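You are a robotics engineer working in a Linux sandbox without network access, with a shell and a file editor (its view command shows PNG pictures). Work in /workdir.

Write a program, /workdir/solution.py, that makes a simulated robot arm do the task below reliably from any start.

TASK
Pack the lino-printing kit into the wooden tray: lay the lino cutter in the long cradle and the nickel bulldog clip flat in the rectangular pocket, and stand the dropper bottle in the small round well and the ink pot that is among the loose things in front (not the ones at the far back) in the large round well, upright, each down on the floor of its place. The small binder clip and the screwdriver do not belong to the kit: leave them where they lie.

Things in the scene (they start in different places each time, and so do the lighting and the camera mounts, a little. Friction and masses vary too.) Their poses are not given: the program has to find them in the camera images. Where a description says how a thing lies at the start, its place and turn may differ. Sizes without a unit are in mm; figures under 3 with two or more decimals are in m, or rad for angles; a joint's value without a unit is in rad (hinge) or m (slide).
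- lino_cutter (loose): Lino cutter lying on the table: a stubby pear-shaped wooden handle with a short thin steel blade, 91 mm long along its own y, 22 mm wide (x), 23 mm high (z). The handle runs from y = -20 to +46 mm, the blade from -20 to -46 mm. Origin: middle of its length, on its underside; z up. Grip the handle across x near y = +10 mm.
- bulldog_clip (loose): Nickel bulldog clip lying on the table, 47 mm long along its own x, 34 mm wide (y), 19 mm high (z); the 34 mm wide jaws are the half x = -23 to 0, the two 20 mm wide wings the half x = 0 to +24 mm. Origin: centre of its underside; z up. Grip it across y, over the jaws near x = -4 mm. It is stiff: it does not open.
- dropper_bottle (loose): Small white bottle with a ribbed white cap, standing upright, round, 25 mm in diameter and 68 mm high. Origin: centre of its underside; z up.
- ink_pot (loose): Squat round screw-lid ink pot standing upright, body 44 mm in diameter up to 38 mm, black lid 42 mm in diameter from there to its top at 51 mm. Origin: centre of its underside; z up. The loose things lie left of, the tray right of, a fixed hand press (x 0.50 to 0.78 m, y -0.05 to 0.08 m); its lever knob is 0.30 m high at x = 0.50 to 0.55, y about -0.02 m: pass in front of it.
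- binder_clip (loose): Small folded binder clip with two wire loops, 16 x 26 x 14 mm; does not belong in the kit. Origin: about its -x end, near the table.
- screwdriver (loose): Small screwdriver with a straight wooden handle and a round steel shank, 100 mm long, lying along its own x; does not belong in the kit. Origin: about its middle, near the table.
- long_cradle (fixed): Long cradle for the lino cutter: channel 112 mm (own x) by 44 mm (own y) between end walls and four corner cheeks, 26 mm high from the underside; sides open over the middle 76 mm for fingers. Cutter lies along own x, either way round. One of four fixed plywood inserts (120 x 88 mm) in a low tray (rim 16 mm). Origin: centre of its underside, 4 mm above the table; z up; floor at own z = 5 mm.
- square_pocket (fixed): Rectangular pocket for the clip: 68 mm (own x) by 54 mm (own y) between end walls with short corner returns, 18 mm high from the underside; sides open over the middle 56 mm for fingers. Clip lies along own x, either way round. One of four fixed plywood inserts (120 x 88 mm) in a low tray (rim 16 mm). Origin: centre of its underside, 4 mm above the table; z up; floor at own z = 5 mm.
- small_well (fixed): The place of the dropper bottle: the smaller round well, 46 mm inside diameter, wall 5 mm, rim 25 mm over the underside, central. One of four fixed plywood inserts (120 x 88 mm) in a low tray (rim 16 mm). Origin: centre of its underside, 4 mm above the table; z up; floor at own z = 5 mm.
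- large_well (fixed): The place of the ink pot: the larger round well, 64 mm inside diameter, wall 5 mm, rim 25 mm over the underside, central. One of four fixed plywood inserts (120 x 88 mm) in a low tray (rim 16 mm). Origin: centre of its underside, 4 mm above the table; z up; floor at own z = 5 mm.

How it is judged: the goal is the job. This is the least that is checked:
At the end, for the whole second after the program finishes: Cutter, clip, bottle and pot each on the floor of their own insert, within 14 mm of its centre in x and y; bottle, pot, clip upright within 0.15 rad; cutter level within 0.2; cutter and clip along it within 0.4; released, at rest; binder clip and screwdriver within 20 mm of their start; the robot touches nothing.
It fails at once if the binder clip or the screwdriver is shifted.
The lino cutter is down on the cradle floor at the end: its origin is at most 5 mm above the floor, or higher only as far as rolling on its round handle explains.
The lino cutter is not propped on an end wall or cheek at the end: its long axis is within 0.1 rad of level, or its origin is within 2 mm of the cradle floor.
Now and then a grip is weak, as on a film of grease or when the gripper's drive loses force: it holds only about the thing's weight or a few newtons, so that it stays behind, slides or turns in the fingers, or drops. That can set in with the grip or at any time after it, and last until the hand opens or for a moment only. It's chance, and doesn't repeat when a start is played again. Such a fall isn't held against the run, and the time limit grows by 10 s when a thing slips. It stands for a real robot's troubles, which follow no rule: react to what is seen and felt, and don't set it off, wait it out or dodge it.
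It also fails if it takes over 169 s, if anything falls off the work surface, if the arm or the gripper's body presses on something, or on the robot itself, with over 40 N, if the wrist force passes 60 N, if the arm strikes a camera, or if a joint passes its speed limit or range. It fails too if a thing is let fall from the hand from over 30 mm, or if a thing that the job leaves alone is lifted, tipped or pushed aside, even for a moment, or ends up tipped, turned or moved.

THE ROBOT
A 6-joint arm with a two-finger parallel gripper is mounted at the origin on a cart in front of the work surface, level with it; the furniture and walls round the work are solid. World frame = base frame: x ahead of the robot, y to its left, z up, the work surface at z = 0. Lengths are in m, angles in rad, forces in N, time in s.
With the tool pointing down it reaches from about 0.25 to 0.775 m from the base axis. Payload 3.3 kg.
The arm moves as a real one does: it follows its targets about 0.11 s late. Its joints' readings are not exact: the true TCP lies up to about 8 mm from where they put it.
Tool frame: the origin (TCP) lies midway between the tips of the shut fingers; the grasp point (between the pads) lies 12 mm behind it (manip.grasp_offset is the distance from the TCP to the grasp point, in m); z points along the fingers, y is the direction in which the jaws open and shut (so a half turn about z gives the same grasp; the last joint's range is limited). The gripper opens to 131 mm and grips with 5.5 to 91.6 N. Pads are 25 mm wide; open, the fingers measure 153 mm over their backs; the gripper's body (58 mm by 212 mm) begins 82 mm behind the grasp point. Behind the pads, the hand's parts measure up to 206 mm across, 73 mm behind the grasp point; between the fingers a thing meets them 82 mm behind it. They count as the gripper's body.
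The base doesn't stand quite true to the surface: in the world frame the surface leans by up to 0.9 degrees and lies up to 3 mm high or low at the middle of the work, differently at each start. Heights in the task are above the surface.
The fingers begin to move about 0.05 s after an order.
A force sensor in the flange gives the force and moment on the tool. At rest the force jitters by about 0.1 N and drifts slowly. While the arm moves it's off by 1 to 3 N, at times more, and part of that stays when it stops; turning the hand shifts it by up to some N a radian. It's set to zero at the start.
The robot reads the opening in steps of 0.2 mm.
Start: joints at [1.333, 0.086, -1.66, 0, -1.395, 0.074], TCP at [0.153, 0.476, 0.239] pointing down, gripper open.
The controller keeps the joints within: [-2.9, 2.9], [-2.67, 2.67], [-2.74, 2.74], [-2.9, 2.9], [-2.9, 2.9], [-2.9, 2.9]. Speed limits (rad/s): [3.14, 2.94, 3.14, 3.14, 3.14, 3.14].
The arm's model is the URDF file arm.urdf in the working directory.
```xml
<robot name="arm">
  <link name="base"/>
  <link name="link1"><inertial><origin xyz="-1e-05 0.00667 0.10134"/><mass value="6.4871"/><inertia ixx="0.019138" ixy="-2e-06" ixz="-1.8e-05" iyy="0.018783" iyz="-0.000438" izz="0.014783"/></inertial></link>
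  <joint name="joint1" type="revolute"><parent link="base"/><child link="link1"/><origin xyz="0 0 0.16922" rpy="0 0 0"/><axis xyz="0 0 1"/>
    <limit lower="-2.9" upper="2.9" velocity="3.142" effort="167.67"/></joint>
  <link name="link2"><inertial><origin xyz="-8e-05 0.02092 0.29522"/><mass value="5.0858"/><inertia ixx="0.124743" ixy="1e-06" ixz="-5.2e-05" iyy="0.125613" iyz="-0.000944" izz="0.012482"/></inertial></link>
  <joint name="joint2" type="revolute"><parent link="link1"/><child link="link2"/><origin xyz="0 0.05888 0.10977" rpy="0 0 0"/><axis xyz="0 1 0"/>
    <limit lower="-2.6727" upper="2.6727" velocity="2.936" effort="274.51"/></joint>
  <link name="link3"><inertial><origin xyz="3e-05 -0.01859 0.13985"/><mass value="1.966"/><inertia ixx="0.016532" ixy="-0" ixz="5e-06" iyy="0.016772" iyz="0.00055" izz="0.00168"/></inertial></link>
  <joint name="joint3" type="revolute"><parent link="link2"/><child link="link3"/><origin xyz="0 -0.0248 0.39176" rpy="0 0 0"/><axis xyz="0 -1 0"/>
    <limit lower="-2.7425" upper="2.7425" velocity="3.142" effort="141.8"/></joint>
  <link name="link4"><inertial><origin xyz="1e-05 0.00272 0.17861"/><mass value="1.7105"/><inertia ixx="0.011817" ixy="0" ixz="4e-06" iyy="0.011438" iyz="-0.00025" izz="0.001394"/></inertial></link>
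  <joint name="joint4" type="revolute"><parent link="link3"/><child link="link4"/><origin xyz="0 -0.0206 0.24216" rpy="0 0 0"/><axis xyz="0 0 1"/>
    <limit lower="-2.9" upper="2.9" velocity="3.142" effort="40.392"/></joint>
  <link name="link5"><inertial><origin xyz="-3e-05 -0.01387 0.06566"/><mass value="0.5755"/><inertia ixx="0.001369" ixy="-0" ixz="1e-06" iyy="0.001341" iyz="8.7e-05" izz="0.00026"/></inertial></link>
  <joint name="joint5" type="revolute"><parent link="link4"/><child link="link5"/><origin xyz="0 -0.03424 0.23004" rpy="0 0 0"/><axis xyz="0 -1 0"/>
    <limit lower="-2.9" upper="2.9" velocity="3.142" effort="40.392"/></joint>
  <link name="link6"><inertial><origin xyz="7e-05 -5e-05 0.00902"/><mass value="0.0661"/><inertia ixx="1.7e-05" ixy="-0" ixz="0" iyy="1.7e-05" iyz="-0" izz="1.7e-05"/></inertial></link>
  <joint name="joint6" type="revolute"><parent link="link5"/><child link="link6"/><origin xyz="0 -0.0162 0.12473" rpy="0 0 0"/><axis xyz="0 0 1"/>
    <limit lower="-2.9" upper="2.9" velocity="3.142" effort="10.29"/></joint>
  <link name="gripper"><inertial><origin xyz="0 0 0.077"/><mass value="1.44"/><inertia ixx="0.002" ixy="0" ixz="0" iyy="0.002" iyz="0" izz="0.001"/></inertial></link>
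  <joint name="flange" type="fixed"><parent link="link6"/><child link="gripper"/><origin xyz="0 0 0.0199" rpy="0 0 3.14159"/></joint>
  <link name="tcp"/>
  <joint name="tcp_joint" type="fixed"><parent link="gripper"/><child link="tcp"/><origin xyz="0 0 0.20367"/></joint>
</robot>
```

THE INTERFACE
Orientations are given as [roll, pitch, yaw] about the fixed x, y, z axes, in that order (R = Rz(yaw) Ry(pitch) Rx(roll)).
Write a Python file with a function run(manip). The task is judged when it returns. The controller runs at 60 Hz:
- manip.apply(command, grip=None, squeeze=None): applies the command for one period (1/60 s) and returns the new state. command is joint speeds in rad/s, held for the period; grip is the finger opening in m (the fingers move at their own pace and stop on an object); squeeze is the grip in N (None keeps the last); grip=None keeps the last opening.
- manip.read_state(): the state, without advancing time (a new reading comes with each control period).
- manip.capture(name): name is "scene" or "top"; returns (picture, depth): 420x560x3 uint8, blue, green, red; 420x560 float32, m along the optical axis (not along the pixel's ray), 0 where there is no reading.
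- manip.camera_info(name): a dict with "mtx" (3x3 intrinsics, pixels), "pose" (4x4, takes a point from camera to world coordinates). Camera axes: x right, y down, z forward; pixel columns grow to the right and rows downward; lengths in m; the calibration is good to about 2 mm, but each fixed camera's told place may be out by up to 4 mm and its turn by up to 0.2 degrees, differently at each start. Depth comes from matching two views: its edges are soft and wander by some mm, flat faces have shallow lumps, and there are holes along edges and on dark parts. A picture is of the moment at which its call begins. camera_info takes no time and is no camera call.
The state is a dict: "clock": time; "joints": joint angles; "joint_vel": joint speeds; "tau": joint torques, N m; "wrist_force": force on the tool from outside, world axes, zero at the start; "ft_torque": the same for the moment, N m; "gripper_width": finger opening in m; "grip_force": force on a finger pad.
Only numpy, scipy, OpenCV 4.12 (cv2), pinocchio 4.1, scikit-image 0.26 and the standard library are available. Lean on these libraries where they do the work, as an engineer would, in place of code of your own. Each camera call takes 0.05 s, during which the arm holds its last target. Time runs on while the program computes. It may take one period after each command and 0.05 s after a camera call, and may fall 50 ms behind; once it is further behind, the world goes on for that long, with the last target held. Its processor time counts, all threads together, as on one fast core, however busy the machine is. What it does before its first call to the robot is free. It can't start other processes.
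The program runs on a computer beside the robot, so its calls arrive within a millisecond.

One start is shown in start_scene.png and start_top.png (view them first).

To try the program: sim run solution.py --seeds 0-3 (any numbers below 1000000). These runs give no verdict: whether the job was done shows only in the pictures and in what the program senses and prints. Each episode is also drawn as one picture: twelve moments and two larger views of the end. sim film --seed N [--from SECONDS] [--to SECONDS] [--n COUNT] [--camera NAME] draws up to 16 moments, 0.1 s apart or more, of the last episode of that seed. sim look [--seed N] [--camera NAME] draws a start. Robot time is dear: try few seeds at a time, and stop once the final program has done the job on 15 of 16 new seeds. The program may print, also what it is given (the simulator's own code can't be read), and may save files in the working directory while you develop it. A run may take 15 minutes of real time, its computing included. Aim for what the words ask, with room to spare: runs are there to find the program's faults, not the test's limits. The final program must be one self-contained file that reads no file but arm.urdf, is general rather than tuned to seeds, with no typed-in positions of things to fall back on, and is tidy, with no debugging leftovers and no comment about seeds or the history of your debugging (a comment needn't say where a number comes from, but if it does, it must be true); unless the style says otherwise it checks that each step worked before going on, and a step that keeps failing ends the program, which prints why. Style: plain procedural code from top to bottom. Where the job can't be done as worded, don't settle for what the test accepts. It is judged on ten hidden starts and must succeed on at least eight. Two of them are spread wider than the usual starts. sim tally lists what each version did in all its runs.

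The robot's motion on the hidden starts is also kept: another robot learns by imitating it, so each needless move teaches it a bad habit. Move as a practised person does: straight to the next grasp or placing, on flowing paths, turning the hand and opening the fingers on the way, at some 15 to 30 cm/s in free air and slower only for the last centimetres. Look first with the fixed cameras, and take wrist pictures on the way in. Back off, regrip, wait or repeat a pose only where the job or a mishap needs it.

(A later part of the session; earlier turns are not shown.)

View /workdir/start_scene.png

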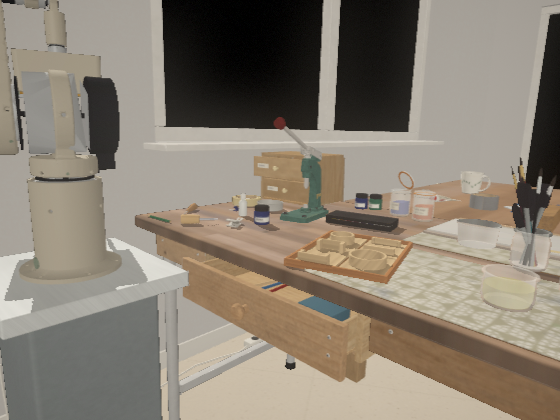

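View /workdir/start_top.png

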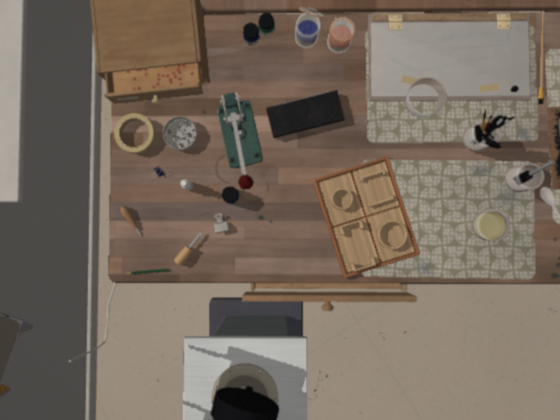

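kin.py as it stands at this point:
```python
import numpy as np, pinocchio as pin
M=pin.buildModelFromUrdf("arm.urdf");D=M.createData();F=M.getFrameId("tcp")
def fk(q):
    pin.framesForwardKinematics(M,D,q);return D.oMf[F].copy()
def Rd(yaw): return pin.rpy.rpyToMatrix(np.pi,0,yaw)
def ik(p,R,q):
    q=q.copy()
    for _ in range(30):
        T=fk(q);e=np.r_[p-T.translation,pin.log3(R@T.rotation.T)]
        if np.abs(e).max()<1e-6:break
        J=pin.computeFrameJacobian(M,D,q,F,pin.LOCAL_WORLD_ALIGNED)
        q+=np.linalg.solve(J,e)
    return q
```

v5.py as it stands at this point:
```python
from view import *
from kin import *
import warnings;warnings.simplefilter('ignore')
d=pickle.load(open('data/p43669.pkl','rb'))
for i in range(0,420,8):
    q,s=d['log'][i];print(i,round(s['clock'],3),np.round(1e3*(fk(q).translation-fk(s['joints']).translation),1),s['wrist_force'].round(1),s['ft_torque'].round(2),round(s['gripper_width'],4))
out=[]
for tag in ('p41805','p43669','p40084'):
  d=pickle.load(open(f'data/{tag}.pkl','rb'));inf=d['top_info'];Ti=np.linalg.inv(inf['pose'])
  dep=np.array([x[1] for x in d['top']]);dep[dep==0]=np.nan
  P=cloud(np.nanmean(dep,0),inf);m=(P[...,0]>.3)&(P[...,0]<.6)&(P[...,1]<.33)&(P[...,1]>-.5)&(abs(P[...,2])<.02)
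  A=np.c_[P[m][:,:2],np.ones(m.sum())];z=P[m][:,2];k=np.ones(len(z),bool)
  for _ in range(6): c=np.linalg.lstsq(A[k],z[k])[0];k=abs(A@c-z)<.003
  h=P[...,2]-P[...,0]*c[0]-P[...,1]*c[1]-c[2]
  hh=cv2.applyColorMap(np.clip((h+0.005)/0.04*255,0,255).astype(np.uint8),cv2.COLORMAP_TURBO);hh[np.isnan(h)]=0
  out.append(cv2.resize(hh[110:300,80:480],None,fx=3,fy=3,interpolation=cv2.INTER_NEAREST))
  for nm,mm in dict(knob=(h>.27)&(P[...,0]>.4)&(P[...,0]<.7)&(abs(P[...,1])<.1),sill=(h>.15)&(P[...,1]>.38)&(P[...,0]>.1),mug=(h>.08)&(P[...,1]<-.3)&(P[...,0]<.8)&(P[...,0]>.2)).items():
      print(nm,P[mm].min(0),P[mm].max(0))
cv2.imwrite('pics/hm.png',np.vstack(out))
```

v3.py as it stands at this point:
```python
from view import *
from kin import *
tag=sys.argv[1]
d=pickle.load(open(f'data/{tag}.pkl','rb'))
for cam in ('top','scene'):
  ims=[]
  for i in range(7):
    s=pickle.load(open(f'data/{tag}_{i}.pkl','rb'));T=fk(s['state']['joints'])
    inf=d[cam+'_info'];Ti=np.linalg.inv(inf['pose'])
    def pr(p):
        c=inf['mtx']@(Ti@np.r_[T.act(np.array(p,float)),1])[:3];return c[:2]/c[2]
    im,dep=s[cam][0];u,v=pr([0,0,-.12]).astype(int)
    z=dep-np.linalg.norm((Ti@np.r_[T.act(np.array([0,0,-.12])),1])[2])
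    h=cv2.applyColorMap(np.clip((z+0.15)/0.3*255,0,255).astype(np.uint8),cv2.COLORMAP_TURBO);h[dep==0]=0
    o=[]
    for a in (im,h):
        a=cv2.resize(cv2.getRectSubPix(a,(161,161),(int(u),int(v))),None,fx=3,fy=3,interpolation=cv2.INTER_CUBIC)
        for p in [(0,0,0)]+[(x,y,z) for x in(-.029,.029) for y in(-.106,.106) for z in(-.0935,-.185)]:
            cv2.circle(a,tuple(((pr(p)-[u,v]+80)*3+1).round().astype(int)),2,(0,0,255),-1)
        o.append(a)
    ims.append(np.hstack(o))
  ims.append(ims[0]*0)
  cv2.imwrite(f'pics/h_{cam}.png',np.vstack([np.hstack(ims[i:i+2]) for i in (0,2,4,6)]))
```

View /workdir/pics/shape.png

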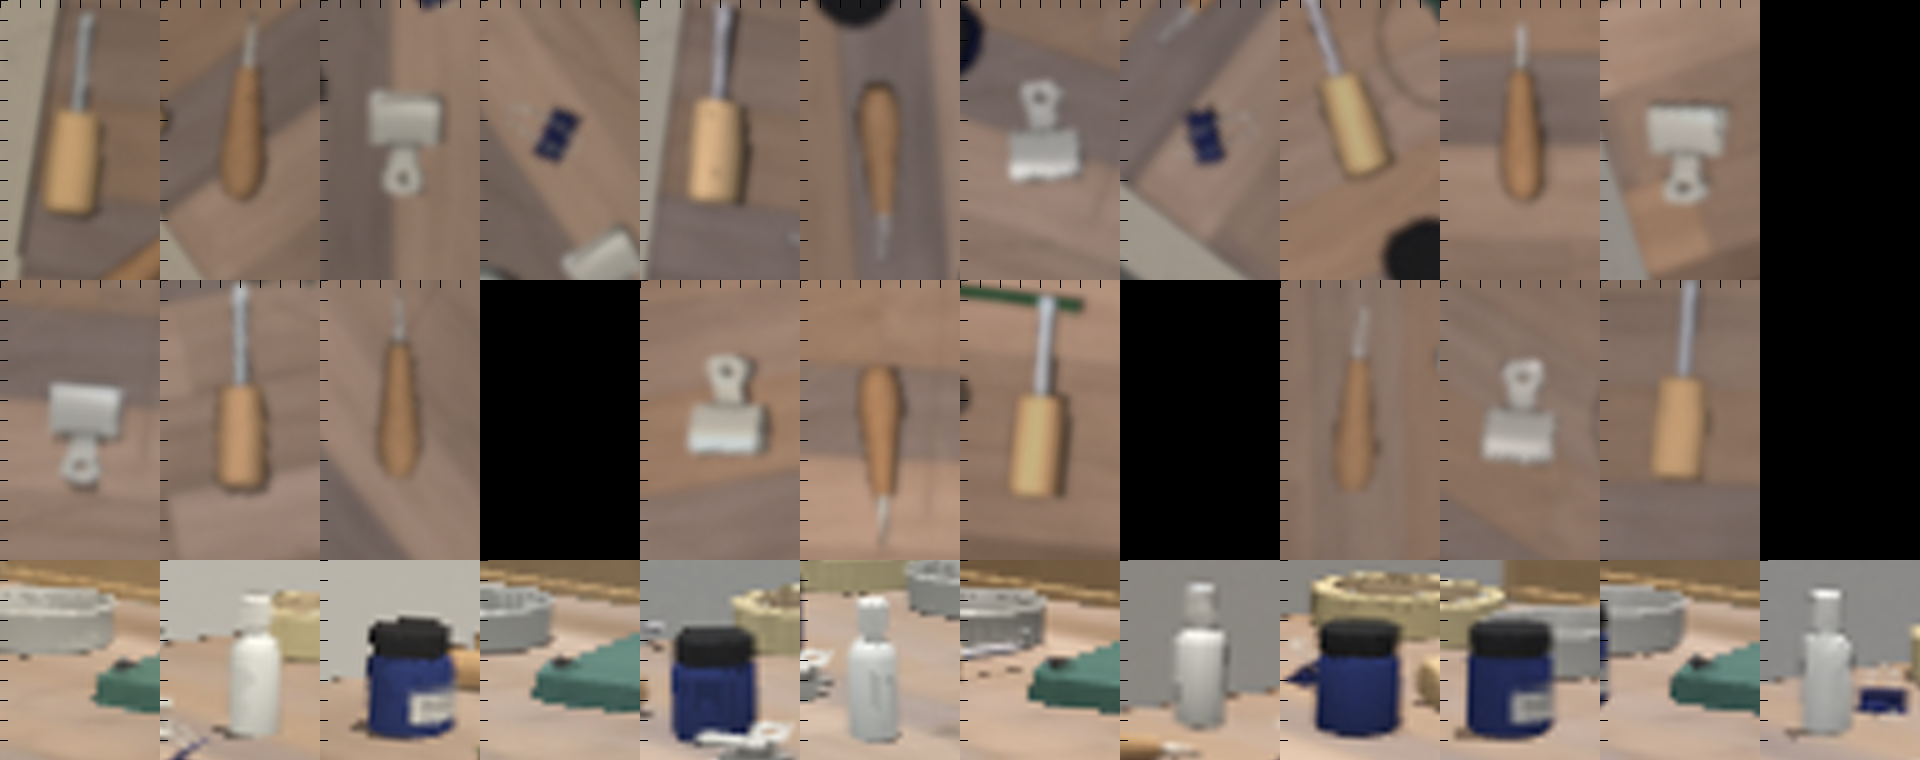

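```bash
cd /workdir; cat > part1.py <<'E'
"""Pack the lino-printing kit into its tray.

Everything is planned in the table frame: x and y as in the world, z the height over the work
surface as the top camera sees it. Lengths are in m unless a name or comment says mm.
"""
from types import SimpleNamespace as Record

import cv2
import numpy as np
import pinocchio as pin
from scipy import ndimage, optimize
from scipy.interpolate import BSpline
from scipy.spatial.transform import Rotation

cv2.setNumThreads(1)

MM = 0.001
DT = 1 / 60
UP = np.array([0.0, 0.0, 1.0])
ARM = pin.buildModelFromUrdf("arm.urdf")
ARM_DATA = ARM.createData()
TCP = ARM.getFrameId("tcp")

FLOOR = 0.009                 # floor of the inserts over the table
CELL = 0.0025                 # grid of the maps
MAP_X = np.arange(0.20, 0.76, CELL)
MAP_Y = np.arange(-0.66, 0.46, CELL)
GRID = np.stack(np.meshgrid(MAP_X, MAP_Y, indexing="ij"), -1)


# ---------------------------------------------------------------- shapes

def lathe(profile):
    """Surface points of a body turned about z, from its (z, radius) profile in mm."""
    profile = np.array(profile, float)
    along = np.r_[0, np.cumsum(np.linalg.norm(np.diff(profile, axis=0), axis=1))]
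    rings = []
    for s in np.arange(0, along[-1], 1.2):
        z, radius = (np.interp(s, along, column) for column in profile.T)
        angle = np.linspace(0, 2 * np.pi, int(5 * radius) + 1, endpoint=False)
        rings.append(np.c_[radius * np.cos(angle), radius * np.sin(angle), np.full(len(angle), z)])
    return np.vstack(rings) * MM


def block(*spans):
    """Surface points of a box, from its x, y and z spans in mm."""
    axes = [np.linspace(low, high, int((high - low) / 1.2) + 2) for low, high in spans]
    points = np.stack(np.meshgrid(*axes), -1).reshape(-1, 3)
    low, high = np.transpose(spans)
    return points[((points == low) | (points == high)).any(1)] * MM


def lying(points, height):
    """A turned body laid along x with its axis at the given height."""
    return points[:, [2, 1, 0]] + height * UP


CUTTER_HANDLE = lying(lathe([(-20, 0), (-20, 5.5), (10, 9), (28, 11), (38, 10), (44, 6), (46, 0)]), 0.011)
CUTTER_BLADE = lying(lathe([(-46, 0), (-44, 1.5), (-20, 2.5)]), 0.011)
CLIP = np.vstack([block((-23, 0), (-17, 17), (0, 18)), block((0, 9), (-5, 5), (2, 13)),
                  block((9, 24), (-9, 9), (0, 14))])
BOTTLE = lathe([(0, 0), (0, 12.5), (43, 12.5), (49, 7), (68, 7), (68, 0)])
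POT = lathe([(0, 0), (0, 22), (38, 22), (38, 21), (51, 21), (51, 0)])
SCREWDRIVER_HANDLE = lying(lathe([(-50, 0), (-50, 12.5), (0, 11.5), (0, 0)]), 0.0135)
SCREWDRIVER_SHANK = lying(lathe([(0, 4), (50, 4), (50, 0)]), 0.0135)

# Own frames: origin under the middle, x along the length. 'painted' is the part that shows the
# colour; 'tips' is where the fingertips go (along x, height); 'width' is the opening that holds it.
THINGS = {
    "bottle": Record(points=BOTTLE, painted=BOTTLE, colour="grey", round=True,
                     width=0.025, tips=(0.0, 0.026), place="small well"),
    "pot": Record(points=POT, painted=POT, colour="dark", round=True,
                  width=0.044, tips=(0.0, 0.026), place="large well"),
    "clip": Record(points=CLIP, painted=CLIP, colour="grey", round=False,
                   width=0.034, tips=(-0.005, 0.004), place="pocket"),
    "cutter": Record(points=np.vstack([CUTTER_HANDLE, CUTTER_BLADE]), painted=CUTTER_HANDLE, colour="wood",
                     round=False, width=0.021, tips=(0.012, 0.004), place="cradle"),
}
SCREWDRIVER = Record(points=np.vstack([SCREWDRIVER_HANDLE, SCREWDRIVER_SHANK]), painted=SCREWDRIVER_HANDLE,
                     colour="wood", round=False)

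INSERT_CENTRES = np.array([(x, y) for x in (-0.062, 0.062) for y in (-0.046, 0.046)])
TRAY_RIM = np.array([0.127, 0.095])     # half size to the middle of the rim


def insert_walls(place, x, y):
    """Height of an insert's walls over its floor at own coordinates x, y."""
    x, y = np.abs(x), np.abs(y)
    if place in ("small well", "large well"):
        inside = 0.023 if place == "small well" else 0.032
        return 0.020 * (np.abs(np.hypot(x, y) - inside - 0.0025) < 0.0025)
    length, width, gap, height = (0.056, 0.022, 0.038, 0.021) if place == "cradle" else (0.034, 0.027, 0.028, 0.013)
    return height * ((x > gap) & (x < length + 0.005) & (y < width + 0.005) & ((x > length) | (y > width)))


# ---------------------------------------------------------------- frames and cameras

def frame(position, yaw=0.0, pitch=0.0, roll=0.0):
    matrix = np.eye(4)
    matrix[:3, :3] = pin.rpy.rpyToMatrix(roll, pitch, yaw)
    matrix[:3, 3] = position
    return matrix


def moved(matrix, points):
    return points @ matrix[:3, :3].T + matrix[:3, 3]


def wrapped(angle, period=2 * np.pi):
    return (angle + period / 2) % period - period / 2


def sample(image, camera, points):
    """The image's values where the points (rows x columns x 3) appear in it."""
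    pixels = moved(np.linalg.inv(camera.pose), points) @ camera.mtx.T
    return cv2.remap(image, (pixels[..., :2] / pixels[..., 2:]).astype(np.float32), None, cv2.INTER_LINEAR)


def point_cloud(depth, camera):
    rows, columns = np.indices(depth.shape)
    rays = np.stack([columns, rows, np.ones_like(rows)], -1) @ np.linalg.inv(camera.mtx).T
    return moved(camera.pose, rays * depth[..., None])


def averaged(shots):
    """Mean picture and mean depth of some shots; small holes in the depth are filled from beside them."""
    picture = np.mean([shot[0] for shot in shots], 0, dtype=np.float32)
    depths = np.array([shot[1] for shot in shots])
    count = (depths > 0).sum(0)
    nearest = ndimage.distance_transform_edt(count == 0, return_distances=False, return_indices=True)
    return picture, (depths.sum(0) / np.maximum(count, 1))[tuple(nearest)].astype(np.float32)


def fit_table(cloud):
    """The table frame in the world: the plane that most points near z = 0 lie on."""
    points = cloud[::3, ::3].reshape(-1, 3)
    x, y, z = points.T
    points = points[(np.abs(z) < 0.02) & (x > 0.27) & (x < 0.70) & (np.abs(y) < 0.45)]
    design, z = np.c_[points[:, :2], np.ones(len(points))], points[:, 2]
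    triples = np.random.default_rng(0).integers(len(points), size=(200, 3))
    planes = (np.linalg.pinv(design[triples]) @ z[triples][..., None])[..., 0]
    plane = planes[(np.abs(planes @ design.T - z) < 0.002).sum(1).argmax()]
    for _ in range(4):
        near = np.abs(design @ plane - z) < 0.0035
        plane = np.linalg.lstsq(design[near], z[near], rcond=None)[0]
    return frame(plane[2] * UP, pitch=-plane[0], roll=plane[1])


def warmth(picture):
    """Red against blue, which shadows hardly change."""
    return np.log((picture[..., 2] + np.float32(4)) / (picture[..., 0] + np.float32(4)))


def make_view(picture, depth, camera):
    """Heights and colour likenesses (0 to 1, judged against the bare table) of the top camera's pixels."""
    cloud = point_cloud(depth, camera)
    height = cloud[..., 2].astype(np.float32)
    bare = (np.abs(height) < 0.003) & (cloud[..., 0] > 0.27) & (cloud[..., 0] < 0.6) & (cloud[..., 1] > -0.2)
    warm, light = warmth(picture), picture.mean(2)
    warm, light = warm - np.median(warm[bare]), light / np.median(light[bare])
    dark = np.clip((0.7 - light) / 0.4, 0, 1)
    colours = {"dark": dark, "grey": np.clip(-warm / 0.3, 0, 1) * (1 - dark), "wood": np.clip(warm / 0.4, 0, 1),
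               "tray": np.log((picture[..., 2] + 4) / (picture[..., 1] + 4))}
    return Record(camera=camera, cloud=cloud, height=height, colours=colours)


def as_map(image, camera, level):
    """The image laid out on the map grid, true to place for what lies at the given level."""
    return sample(image, camera, np.dstack([GRID, np.full(GRID.shape[:2], level)]))


# ---------------------------------------------------------------- finding things

def top_down(points, values, cell, half):
    """The greatest value in each cell of a square grid that reaches 'half' cells from the origin."""
    image = np.zeros((2 * half + 1, 2 * half + 1), np.float32)
    index = np.rint(points[:, :2] / cell).astype(int) + half
    np.maximum.at(image, (index[:, 0], index[:, 1]), np.float32(values))
    return image


def correlate(image, kernel):
    return cv2.filter2D(image, -1, kernel.astype(np.float32), borderType=cv2.BORDER_REPLICATE)


def align(image, camera, pose, points, weights, reach, turn):
    """Shift (up to 'reach') and turn (about 'turn') the pose until the weighted image at its points is greatest."""
    def shifted(change):
        result = frame([0, 0, 0], change[2]) @ pose
        result[:3, 3] = pose[:3, 3] + [change[0], change[1], 0]
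        return result

    steps = np.arange(-reach, reach + 1e-6, 0.002)
    shifts = np.array([(x, y, 0) for x in steps for y in steps])
    trials = []
    for yaw in np.unique([-turn, 0, turn]):
        scores = sample(image, camera, moved(shifted([0, 0, yaw]), points) + shifts[:, None]) @ weights
        trials.append((scores.max(), *shifts[scores.argmax(), :2], yaw))
    start, unit = np.array(max(trials)[1:]), np.array([MM, MM, turn / 2])
    fit = optimize.minimize(lambda u: -sample(image, camera, moved(shifted(start + u * unit), points)[None])[0] @ weights,
                            np.zeros(3), method="Nelder-Mead",
                            options={"initial_simplex": np.eye(4, 3, -1), "xatol": 0.15, "fatol": 1, "maxfev": 70})
    return shifted(start + fit.x * unit), -fit.fun


def match_colour(view, thing, pose):
    """Refine a pose so that the thing's outline falls on the colour edge, which is truer than the depth's."""
    eye, points = view.camera.pose[:3, 3], moved(pose, thing.painted)
    centre = points.mean(0)
    flat = eye + (points - eye) * ((centre[2] - eye[2]) / (points[:, 2:] - eye[2]))
    half = 70
    outline = cv2.morphologyEx(top_down(flat - centre, 1, MM, half), cv2.MORPH_CLOSE, np.ones((3, 3)))
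    edge = (cv2.GaussianBlur(outline, (0, 0), 1) - cv2.GaussianBlur(outline, (0, 0), 3))[::2, ::2]
    rows, columns = np.nonzero(np.abs(edge) > 0.02)
    band = centre + np.c_[2 * rows - half, 2 * columns - half, 0 * rows] * MM
    weights = edge[rows, columns] - edge[rows, columns].mean()
    return align(view.colours[thing.colour], view.camera, pose, moved(np.linalg.inv(pose), band),
                 2 * weights / np.abs(weights).sum(), 0.004, 0 if thing.round else 0.12)


def match_shape(view, relief, thing, region, stance=np.eye(4)):
    """The thing's best fit in a region of the map, by the relief image and its colour: (misfit, pose).

    A misfit of 0 is perfect, and one of 1 is what bare table gives.
    """
    points = moved(stance, thing.points)
    level = 0.7 * points[:, 2].max()
    half = int(np.linalg.norm(points[:, :2], axis=1).max() / CELL) + 5
    rows, columns = np.nonzero(region)
    window = np.s_[max(rows.min() - half, 0):rows.max() + half, max(columns.min() - half, 0):columns.max() + half]
    heights = np.clip(as_map(relief, view.camera, level)[window], 0, 0.1)
    colour = as_map(view.colours[thing.colour], view.camera, level)[window]
    upright = thing.round and stance[2, 2] > 0.9
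    best = (np.inf, None)
    for yaw in [0] if upright else np.linspace(0, 2 * np.pi, 24, endpoint=False):
        turned = frame([0, 0, 0], yaw) @ stance
        points = moved(turned, thing.points)
        fine = top_down(points, points[:, 2], CELL / 2, 2 * half)
        shape = cv2.GaussianBlur(cv2.morphologyEx(fine, cv2.MORPH_CLOSE, np.ones((2, 2))), (0, 0), 2.2)[::2, ::2]
        around = cv2.dilate(np.uint8(shape > 0.002), np.ones((5, 5)))
        paint = top_down(moved(turned, thing.painted), 1, CELL, half)
        misfit = 1 + (correlate(heights ** 2, around) - 2 * correlate(heights, shape)) / (shape ** 2).sum()
        misfit += 0.5 * np.clip(1 - correlate(colour, paint) / paint.sum() / 0.55, 0, 1)
        misfit[~region[window]] = np.inf
        cell = np.unravel_index(misfit.argmin(), misfit.shape)
        if misfit[cell] < best[0]:
            best = (misfit[cell], frame([*GRID[window][cell], 0]) @ turned)
    return best


def find_tray(view):
    """The tray's frame and the frames of the four places, with their origins on the inserts' floors."""
    heights = np.clip(as_map(view.height, view.camera, 0.012), -0.002, 0.013)[::2, ::2]
    x, y = np.mgrid[-36:37, -36:37] * 2 * CELL
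    trials = []
    for yaw in np.arange(-np.pi / 2, np.pi / 2, 0.07):
        along, across = x * np.cos(yaw) + y * np.sin(yaw), y * np.cos(yaw) - x * np.sin(yaw)
        beyond = np.maximum(np.abs(along) - TRAY_RIM[0], np.abs(across) - TRAY_RIM[1])
        inside, outside = (beyond < 0.003) * (1.0 + 3 * (beyond > -0.005)), (beyond > 0.005) & (beyond < 0.018)
        score = correlate(heights, inside / inside.sum() - outside / outside.sum())
        cell = np.unravel_index(score.argmax(), score.shape)
        trials.append((score[cell], *GRID[::2, ::2][cell], yaw))
    step, *centre, yaw = max(trials)
    if step < 0.006:
        raise RuntimeError("the tray is not to be seen")

    # The rim and the gaps between the inserts show as reddish lines.
    points, weights = [], []
    for axis in (0, 1):
        for line, height in ((-TRAY_RIM[axis], 0.012), (0, 0.008), (TRAY_RIM[axis], 0.012)):
            for beside, weight in ((-0.006, -1), (-0.001, 1), (0.001, 1), (0.006, -1)):
                for along in np.linspace(-0.95, 0.95, 30) * TRAY_RIM[1 - axis]:
                    points.append((*np.roll([line + beside, along], axis), height))
                    weights.append(weight)
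    tray, _ = align(view.colours["tray"], view.camera, frame([*centre, 0], yaw), np.array(points),
                    np.array(weights) / len(weights), 0.008, 0.03)

    names = [thing.place for thing in THINGS.values()]
    x, y = np.mgrid[-60:61, -42:43] * MM
    frames = [tray @ frame([*centre, FLOOR]) for centre in INSERT_CENTRES]
    seen = [sample(view.height, view.camera, moved(f, np.dstack([x, y, 0 * x + 0.012]))).ravel() for f in frames]
    walls = [cv2.GaussianBlur(insert_walls(name, x, y), (0, 0), 3).ravel() for name in names]
    likeness = np.corrcoef(walls, seen)[:4, 4:]
    rows, columns = optimize.linear_sum_assignment(-likeness)
    if likeness[rows, columns].min() < 0.3:
        raise RuntimeError("the tray's inserts cannot be told apart")
    return tray, {names[row]: frames[column] for row, column in zip(rows, columns)}


def away_from(points, pose, shape, margin):
    """Which points lie, seen from above, further than the margin from a shape at a pose."""
    half = 60
    solid = top_down(moved(pose, shape) - pose[:3, 3], 1, 2 * MM, half)
    distance = ndimage.distance_transform_edt(solid == 0) * 2 * MM
    index = np.clip(np.rint((points[..., :2] - pose[:2, 3]) / (2 * MM)).astype(int) + half, 0, 2 * half)
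    return distance[index[..., 0], index[..., 1]] > margin


def find_kit(view, tray):
    """The poses of the kit's things as they stand and lie on the table at the start."""
    reach = np.linalg.norm(GRID, axis=2)
    region = (reach > 0.24) & (reach < 0.75) & (GRID[..., 1] > tray[1, 3] + TRAY_RIM[1])
    poses = {}
    for name in ("pot", "bottle", "screwdriver", "clip", "cutter"):
        thing = THINGS.get(name, SCREWDRIVER)      # the screwdriver is found so as not to pass for the cutter
        misfit, pose = match_shape(view, view.height, thing, region)
        if misfit > 0.55:
            raise RuntimeError(f"the {name} is not to be seen")
        poses[name], contrast = match_colour(view, thing, pose)
        print(name, round(misfit, 2), round(contrast, 2), ((poses[name] - pose)[:2, 3] * 1e3).round(1), round(match_shape(view, view.height, thing, region & away_from(GRID, pose, thing.points, 0.012))[0], 2))
        region &= away_from(GRID, pose, thing.points, 0.012)
    return poses


def hand_offset(picture, depth, camera, hand):
    """Where the top camera sees the hand, less where it is thought to be; None if too little of it shows.

    The hand's back is a grey plate with round corners, and all round it the colours are warmer.
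    """
    back, half_x, half_y, corner = -0.2037, 0.0275, 0.1045, 0.010
    x, y = np.mgrid[-18:19:3, -95:96:3] * MM
    plate = moved(hand, np.dstack([x, y, 0 * x + back]))
    plate_depth = moved(np.linalg.inv(camera.pose), plate)[..., 2]
    nearer = plate_depth - sample(depth, camera, plate)
    on_plate = np.abs(nearer) < 0.012
    if on_plate.sum() < 60:
        return None
    rise = np.median(nearer[on_plate]) * UP
    hand = frame(rise) @ hand

    edge = [(sx * half_x, y, sx, 0) for sx in (-1, 1) for y in np.arange(-0.093, 0.094, 0.004)]
    edge += [(x, sy * half_y, 0, sy) for sy in (-1, 1) for x in np.arange(-0.017, 0.018, 0.002)]
    edge += [(np.sign(c) * (half_x - corner) + corner * c, np.sign(s) * (half_y - corner) + corner * s, c, s)
             for c, s in ((np.cos(a), np.sin(a)) for a in np.arange(np.pi / 8, 2 * np.pi, np.pi / 4))]
    edge = np.array(edge)
    points, normals = np.c_[edge[:, :2], np.full(len(edge), back)], np.c_[edge[:, 2:], np.zeros(len(edge))]
    covered = np.float32((depth > 0) & (depth < plate_depth.min() - 0.03))
    free = sample(cv2.dilate(covered, np.ones((9, 9))), camera, moved(hand, points)[None])[0] == 0
    points, normals = points[free], normals[free]
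    if (np.abs(normals[:, :2]).sum(0) < 8).any():
        return None
    warm = warmth(picture)
    grey = np.clip(1 - (warm - np.median(sample(warm, camera, plate)[on_plate])) / 0.2, 0, 1)
    seen, contrast = align(grey, camera, hand, np.vstack([points - 0.002 * normals, points + 0.002 * normals]),
                           np.repeat([1, -1], len(points)) / len(points), 0.014, 0)
    return rise + (seen - hand)[:3, 3] if contrast > 0.25 else None

E
cat > t1.py <<'E'
exec(open('part1.py').read())
import pickle,time,sys,glob
def first(d):
    pic,dep=averaged(d['top']);cam=Record(**d['top_info'])
    tab=fit_table(point_cloud(dep,cam));cam.pose=np.linalg.inv(tab)@cam.pose
    return pic,tab,make_view(pic,dep,cam)
def draw(pic,cam,things,S=3):
    a=cv2.resize(pic.astype(np.uint8),None,fx=S,fy=S,interpolation=cv2.INTER_CUBIC)
    for P in things:
        c=moved(np.linalg.inv(cam.pose),P)@cam.mtx.T;uv=((c[:,:2]/c[:,2:]+.5)*S-.5).round().astype(int)
        m=np.zeros(a.shape[:2],np.uint8);m[uv[:,1],uv[:,0]]=1;m=cv2.morphologyEx(m,cv2.MORPH_CLOSE,np.ones((3,3)))
        a[(cv2.dilate(m,np.ones((3,3)))-m)>0]=(0,255,0)
    return a
if __name__=="__main__":
  ims=[]
  for f in sys.argv[1:]:
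    d=pickle.load(open(f,'rb'));t=time.time()
    pic,tab,v=first(d);t1=time.time();tray,pl=find_tray(v);t2=time.time();po=find_kit(v,tray)
    print(f,np.diff([t,t1,t2,time.time()]).round(2),tray[:2,3].round(3),{k:p[:2,3].round(3).tolist() for k,p in po.items()})
    th=[moved(p,THINGS.get(k,SCREWDRIVER).points) for k,p in po.items()]
    x,y=np.mgrid[-65:65:.7,-45:45:.7]*MM
    for k,F in pl.items():
        h=insert_walls(k,x,y);th.append(moved(F,np.c_[x[h>0],y[h>0],h[h>0]]))
    ims.append(draw(pic,v.camera,th)[120*3:300*3,90*3:460*3])
  for k in range(0,len(ims),6): cv2.imwrite(f'pics/det{k//6}.png',np.vstack([np.hstack(ims[i:i+2]) for i in range(k,min(k+6,len(ims)),2)]))
E
export OMP_NUM_THREADS=1; python t1.py data/s{0..11}.pkl
cat > t2.py <<'E'
from t1 import *
from kin import fk
for tag in ('p41805','p43669','p40084'):
  d=pickle.load(open(f'data/{tag}.pkl','rb'));cam=Record(**d['top_info'])
  for i in range(7):
    s=pickle.load(open(f'data/{tag}_{i}.pkl','rb'));T=fk(s['state']['joints']).homogeneous
    t=time.time();o=[hand_offset(*x,cam,T) for x in s['top'][:2]]
    print(tag,T[:2,3].round(2),[None if a is None else (a*1e3).round(1) for a in o],round((time.time()-t)/2,3))
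E
python t2.py
```

View /workdir/pics/det0.png

```text
Traceback (most recent call last):
  File "/workdir/t1.py", line 18, in <module>
    pic,tab,v=first(d);t1=time.time();tray,pl=find_tray(v);t2=time.time();po=find_kit(v,tray)
                                              ~~~~~~~~~^^^
  File "<string>", line 265, in find_tray
RuntimeError: the tray is not to be seen
Traceback (most recent call last):
  File "/workdir/t2.py", line 7, in <module>
    t=time.time();o=[hand_offset(*x,cam,T) for x in s['top'][:2]]
                     ~~~~~~~~~~~^^^^^^^^^^
  File "<string>", line 344, in hand_offset
  File "<string>", line 197, in align
  File "<string>", line 189, in shifted
  File "<string>", line 100, in frame
Boost.Python.ArgumentError: Python argument types in
    None.rpyToMatrix(float, float, numpy.int64)
did not match C++ signature:
    rpyToMatrix(Eigen::MatrixBase<Eigen::Matrix<double, 3, 1, 0, 3, 1> > rpy)
    rpyToMatrix(double roll, double pitch, double yaw)
```

```text
The path /workdir/pics/det0.png does not exist. Please provide a valid path.
```

```bash
cd /workdir; sed -i 's/pin.rpy.rpyToMatrix(roll, pitch, yaw)/pin.rpy.rpyToMatrix(np.array([roll, pitch, yaw], float))/; s/    if step < 0.006:/    print(step,centre,yaw)\n    if step < 0.004:/' part1.py; export OMP_NUM_THREADS=1; python t1.py data/s{0..11}.pkl; python t2.py
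```

```text
0.0058666747 [np.float64(0.47000000000000025), np.float64(-0.3900000000000058)] -0.3807963267948955
pot 0.04 0.54 [-0.  -5.6] 0.38
bottle 0.1 0.45 [-1.5  4.9] 0.49
screwdriver 0.21 0.3 [0.4 1.9] 0.32
clip 0.08 0.36 [1.8 0.4] 0.4
cutter 0.1 0.39 [1.3 1.1] 0.38
data/s0.pkl [0.21 0.22 3.34] [ 0.47 -0.39] {'pot': [0.552, 0.209], 'bottle': [0.463, 0.33], 'screwdriver': [0.415, 0.109], 'clip': [0.459, 0.215], 'cutter': [0.336, 0.271]}
0.006762398 [np.float64(0.45500000000000024), np.float64(-0.3100000000000075)] 0.3192036732051051
pot 0.03 0.48 [-1.  -3.1] 0.36
bottle 0.04 0.53 [2.  0.4] 0.47
screwdriver 0.19 0.28 [-0.8  5. ] 0.37
clip 0.07 0.37 [-0.7 -1.3] 0.38
cutter 0.16 0.41 [0.  2.8] 0.36
data/s1.pkl [0.14 0.21 4.21] [ 0.456 -0.31 ] {'pot': [0.376, 0.237], 'bottle': [0.502, 0.15], 'screwdriver': [0.537, 0.342], 'clip': [0.444, 0.186], 'cutter': [0.47, 0.293]}
0.0057377154 [np.float64(0.7600000000000005), np.float64(-0.1550000000000108)] 0.03920367320510487
p41805 [0.36 0.25] [array([ 6.8, -0.6,  1.6]), array([ 6.9, -0.7,  2. ])] 0.028
p41805 [0.36 0.15] [array([ 4.9, -1.1,  2. ]), array([ 5. , -0.9,  1.9])] 0.014
p41805 [ 0.33 -0.02] [array([ 2.7, -1.3,  1.6]), array([ 2.7, -1.2,  2. ])] 0.019
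p41805 [ 0.33 -0.08] [array([ 2.5, -0.8,  1.8]), array([ 2.4, -0.9,  1.2])] 0.014
p41805 [ 0.4 -0.3] [array([ 0.3, -1.2,  1.4]), array([ 1.1, -1.9,  1.2])] 0.017
p41805 [ 0.5  -0.35] [array([ 0.5, -2.2,  1.4]), array([ 0.8, -2.1,  1.5])] 0.012
p41805 [ 0.36 -0.3 ] [array([-1.2, -2.6,  1.3]), array([-1.4, -2.7,  1.3])] 0.02
p43669 [0.36 0.25] [array([ 1.1,  3. , -0.1]), array([ 1.1,  3.1, -0.5])] 0.016
p43669 [0.36 0.15] [array([-1.3,  2.5, -0.3]), array([-1.6,  2.2, -0.4])] 0.013
p43669 [ 0.33 -0.02] [array([-2.8,  2.3, -0.3]), array([-2.9,  2.3, -0.6])] 0.014
p43669 [ 0.33 -0.08] [array([-2.3,  2.7, -1.4]), array([-2.3,  2.7, -1.7])] 0.012
p43669 [ 0.4 -0.3] [array([-4.8,  2.3, -2.4]), array([-4.8,  2.2, -2.9])] 0.012
p43669 [ 0.5  -0.35] [array([-4.1,  1.1, -2.9]), array([-4.1,  1.1, -2.9])] 0.015
p43669 [ 0.36 -0.3 ] [array([-5.3,  0.8, -1.5]), array([-6. ,  1. , -0.8])] 0.014
p40084 [0.36 0.25] [array([ 6.8, -0.4,  0.9]), array([ 6.9, -0.3,  0.7])] 0.016
p40084 [0.36 0.15] [array([ 4.7,  0.1, -0.2]), array([ 4.6, -0.1, -0.3])] 0.02
p40084 [ 0.33 -0.02] [array([ 2.7, -1. ,  0.1]), array([ 2.7, -1. , -0.3])] 0.014
p40084 [ 0.33 -0.08] [array([ 2.9, -0.6, -0.5]), array([ 2.9, -0.3,  0.2])] 0.019
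p40084 [ 0.4 -0.3] [array([ 1.2, -1.3, -0.2]), array([ 1.5, -1.7, -0.3])] 0.013
p40084 [ 0.5  -0.35] [array([ 1.6, -2.5, -0.4]), array([ 1.5, -2.4, -0.4])] 0.019
p40084 [ 0.36 -0.3 ] [array([ 0.6, -3.1, -1. ]), array([ 0.4, -3. , -0.8])] 0.013
Traceback (most recent call last):
  File "/workdir/t1.py", line 18, in <module>
    pic,tab,v=first(d);t1=time.time();tray,pl=find_tray(v);t2=time.time();po=find_kit(v,tray)
                                              ~~~~~~~~~^^^
  File "<string>", line 287, in find_tray
RuntimeError: the tray's inserts cannot be told apart
```

```bash
cd /workdir; python - <<'E'
s=open('part1.py').read()
s=s.replace("""        score = correlate(heights, inside / inside.sum() - outside / outside.sum())
""","""        score = correlate(heights, inside / inside.sum() - outside / outside.sum())
        score[np.linalg.norm(GRID[::2, ::2], axis=2) > 0.72] = 0
""")
s=s.replace("""    heights = np.clip(as_map(view.height, view.camera, 0.012), -0.002, 0.013)[::2, ::2]
""","""    heights = as_map(view.height, view.camera, 0.012)[::2, ::2]
    heights = np.where(heights < 0.035, np.clip(heights, -0.001, 0.013), 0)
""")
s=s.replace("""round(match_shape(view, view.height, thing, region & away_from(GRID, pose, thing.points, 0.012))[0], 2))""",")")
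open('part1.py','w').write(s)
E
export OMP_NUM_THREADS=1; python t1.py data/s{0..11}.pkl
```

View /workdir/pics/det0.png

```text
0.005789421 [np.float64(0.47000000000000025), np.float64(-0.3900000000000058)] -0.3807963267948955
pot 0.04 0.54 [-0.  -5.6]
bottle 0.1 0.45 [-1.5  4.9]
screwdriver 0.21 0.3 [0.4 1.9]
clip 0.08 0.36 [1.8 0.4]
cutter 0.1 0.39 [1.3 1.1]
data/s0.pkl [0.15 0.28 2.22] [ 0.47 -0.39] {'pot': [0.552, 0.209], 'bottle': [0.463, 0.33], 'screwdriver': [0.415, 0.109], 'clip': [0.459, 0.215], 'cutter': [0.336, 0.271]}
0.006674995 [np.float64(0.45500000000000024), np.float64(-0.3100000000000075)] 0.3192036732051051
pot 0.03 0.48 [-1.  -3.1]
bottle 0.04 0.53 [2.  0.4]
screwdriver 0.19 0.28 [-0.8  5. ]
clip 0.07 0.37 [-0.7 -1.3]
cutter 0.16 0.41 [0.  2.8]
data/s1.pkl [0.13 0.28 1.72] [ 0.456 -0.31 ] {'pot': [0.376, 0.237], 'bottle': [0.502, 0.15], 'screwdriver': [0.537, 0.342], 'clip': [0.444, 0.186], 'cutter': [0.47, 0.293]}
0.0054569044 [np.float64(0.4950000000000003), np.float64(-0.41000000000000536)] -0.24079632679489538
pot 0.03 0.52 [ 1.9 -3.8]
bottle 0.05 0.44 [1.4 3.2]
screwdriver 0.24 0.34 [-0.1 -2. ]
clip 0.06 0.45 [1.  3.1]
cutter 0.15 0.4 [3.3 2.5]
data/s2.pkl [0.08 0.21 1.61] [ 0.492 -0.411] {'pot': [0.439, 0.294], 'bottle': [0.491, 0.246], 'screwdriver': [0.49, 0.183], 'clip': [0.556, 0.316], 'cutter': [0.428, 0.003]}
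0.0064576217 [np.float64(0.5000000000000002), np.float64(-0.3600000000000064)] 0.03920367320510487
pot 0.02 0.47 [ 1.6 -1.5]
bottle 0.04 0.62 [1.5 2.1]
screwdriver 0.23 0.22 [-0.2  4.1]
clip 0.11 0.34 [3.5 1. ]
cutter 0.16 0.35 [2.3 1.8]
data/s3.pkl [0.07 0.21 1.83] [ 0.5   -0.362] {'pot': [0.487, 0.139], 'bottle': [0.429, -0.023], 'screwdriver': [0.547, 0.327], 'clip': [0.459, 0.074], 'cutter': [0.482, 0.239]}
0.006057511 [np.float64(0.48500000000000026), np.float64(-0.3600000000000064)] -0.17079632679489531
pot 0.01 0.56 [2.9 2.3]
bottle 0.1 0.55 [2.6 3.3]
screwdriver 0.35 0.24 [1.6 3.3]
clip 0.06 0.51 [-2.8 -0. ]
cutter 0.15 0.39 [0.2 0.5]
data/s4.pkl [0.06 0.2  1.74] [ 0.481 -0.364] {'pot': [0.49, 0.097], 'bottle': [0.563, 0.306], 'screwdriver': [0.594, 0.101], 'clip': [0.367, 0.317], 'cutter': [0.47, 0.241]}
0.0060167997 [np.float64(0.5000000000000002), np.float64(-0.35500000000000653)] -0.31079632679489544
pot 0.03 0.6 [1.5 0. ]
bottle 0.08 0.55 [1.4 3.8]
screwdriver 0.21 0.29 [0.1 1.9]
clip 0.06 0.37 [2.  0.1]
cutter 0.09 0.35 [0.4 2.5]
data/s5.pkl [0.07 0.23 1.67] [ 0.496 -0.355] {'pot': [0.481, 0.033], 'bottle': [0.406, 0.289], 'screwdriver': [0.378, 0.124], 'clip': [0.46, 0.183], 'cutter': [0.508, 0.285]}
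0.006198986 [np.float64(0.5100000000000002), np.float64(-0.3600000000000064)] -0.10079632679489525
pot 0.04 0.45 [-0.7 -3.6]
bottle 0.08 0.46 [-0.4  5.7]
screwdriver 0.24 0.28 [2.9 0.8]
clip 0.1 0.44 [0.1 3.4]
cutter 0.19 0.36 [3.5 1.1]
data/s6.pkl [0.09 0.21 1.67] [ 0.51  -0.359] {'pot': [0.347, 0.306], 'bottle': [0.497, 0.228], 'screwdriver': [0.423, 0.053], 'clip': [0.568, 0.213], 'cutter': [0.433, 0.281]}
0.0061054425 [np.float64(0.5100000000000002), np.float64(-0.33000000000000707)] 0.179203673205105
pot 0.01 0.53 [-2.5  0.7]
bottle 0.08 0.59 [1.  3.3]
screwdriver 0.16 0.35 [-0.1  0.6]
clip 0.06 0.42 [-1.5 -0.2]
cutter 0.16 0.4 [-0.6  1.4]
data/s7.pkl [0.06 0.2  1.73] [ 0.512 -0.33 ] {'pot': [0.555, 0.076], 'bottle': [0.523, 0.238], 'screwdriver': [0.41, -0.019], 'clip': [0.443, 0.072], 'cutter': [0.409, 0.184]}
0.0048291837 [np.float64(0.45500000000000024), np.float64(-0.42500000000000504)] 0.179203673205105
pot 0.02 0.57 [-1.5  1.3]
bottle 0.07 0.58 [1.7 2.9]
screwdriver 0.29 0.27 [-1.4  0.8]
clip 0.05 0.53 [ 3.2 -1.7]
cutter 0.15 0.37 [-0.8  0.9]
data/s8.pkl [0.07 0.22 1.82] [ 0.454 -0.427] {'pot': [0.499, 0.181], 'bottle': [0.379, 0.278], 'screwdriver': [0.386, 0.221], 'clip': [0.536, 0.281], 'cutter': [0.454, 0.063]}
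0.005262674 [np.float64(0.49000000000000027), np.float64(-0.41000000000000536)] -0.17079632679489531
pot 0.03 0.53 [2.1 0. ]
bottle 0.03 0.42 [-0.7  5. ]
screwdriver 0.19 0.38 [0.4 4.4]
clip 0.08 0.48 [0.6 0.7]
cutter 0.1 0.36 [-1.6  2.1]
data/s9.pkl [0.09 0.27 1.48] [ 0.488 -0.412] {'pot': [0.465, 0.228], 'bottle': [0.472, 0.107], 'screwdriver': [0.485, 0.332], 'clip': [0.551, 0.148], 'cutter': [0.548, 0.312]}
0.0054829363 [np.float64(0.46000000000000024), np.float64(-0.41000000000000536)] -0.24079632679489538
pot 0.01 0.35 [ 1.5 -2.5]
bottle 0.09 0.57 [-2.   0.8]
screwdriver 0.16 0.26 [ 2.  -0.5]
clip 0.06 0.44 [1.  0.9]
cutter 0.18 0.36 [1.6 3.1]
data/s10.pkl [0.07 0.2  1.55] [ 0.459 -0.412] {'pot': [0.394, 0.192], 'bottle': [0.515, 0.188], 'screwdriver': [0.552, 0.307], 'clip': [0.556, 0.108], 'cutter': [0.572, 0.213]}
0.0052698534 [np.float64(0.47500000000000026), np.float64(-0.40500000000000547)] -0.31079632679489544
pot 0.06 0.5 [-3.4 -3. ]
bottle 0.02 0.54 [0.2 0.4]
screwdriver 0.17 0.33 [-0.8  2.7]
clip 0.06 0.44 [-0.8 -1.4]
cutter 0.14 0.39 [2.2 2. ]
data/s11.pkl [0.06 0.19 1.59] [ 0.475 -0.403] {'pot': [0.574, 0.225], 'bottle': [0.438, 0.01], 'screwdriver': [0.397, 0.083], 'clip': [0.592, 0.129], 'cutter': [0.475, 0.187]}
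```

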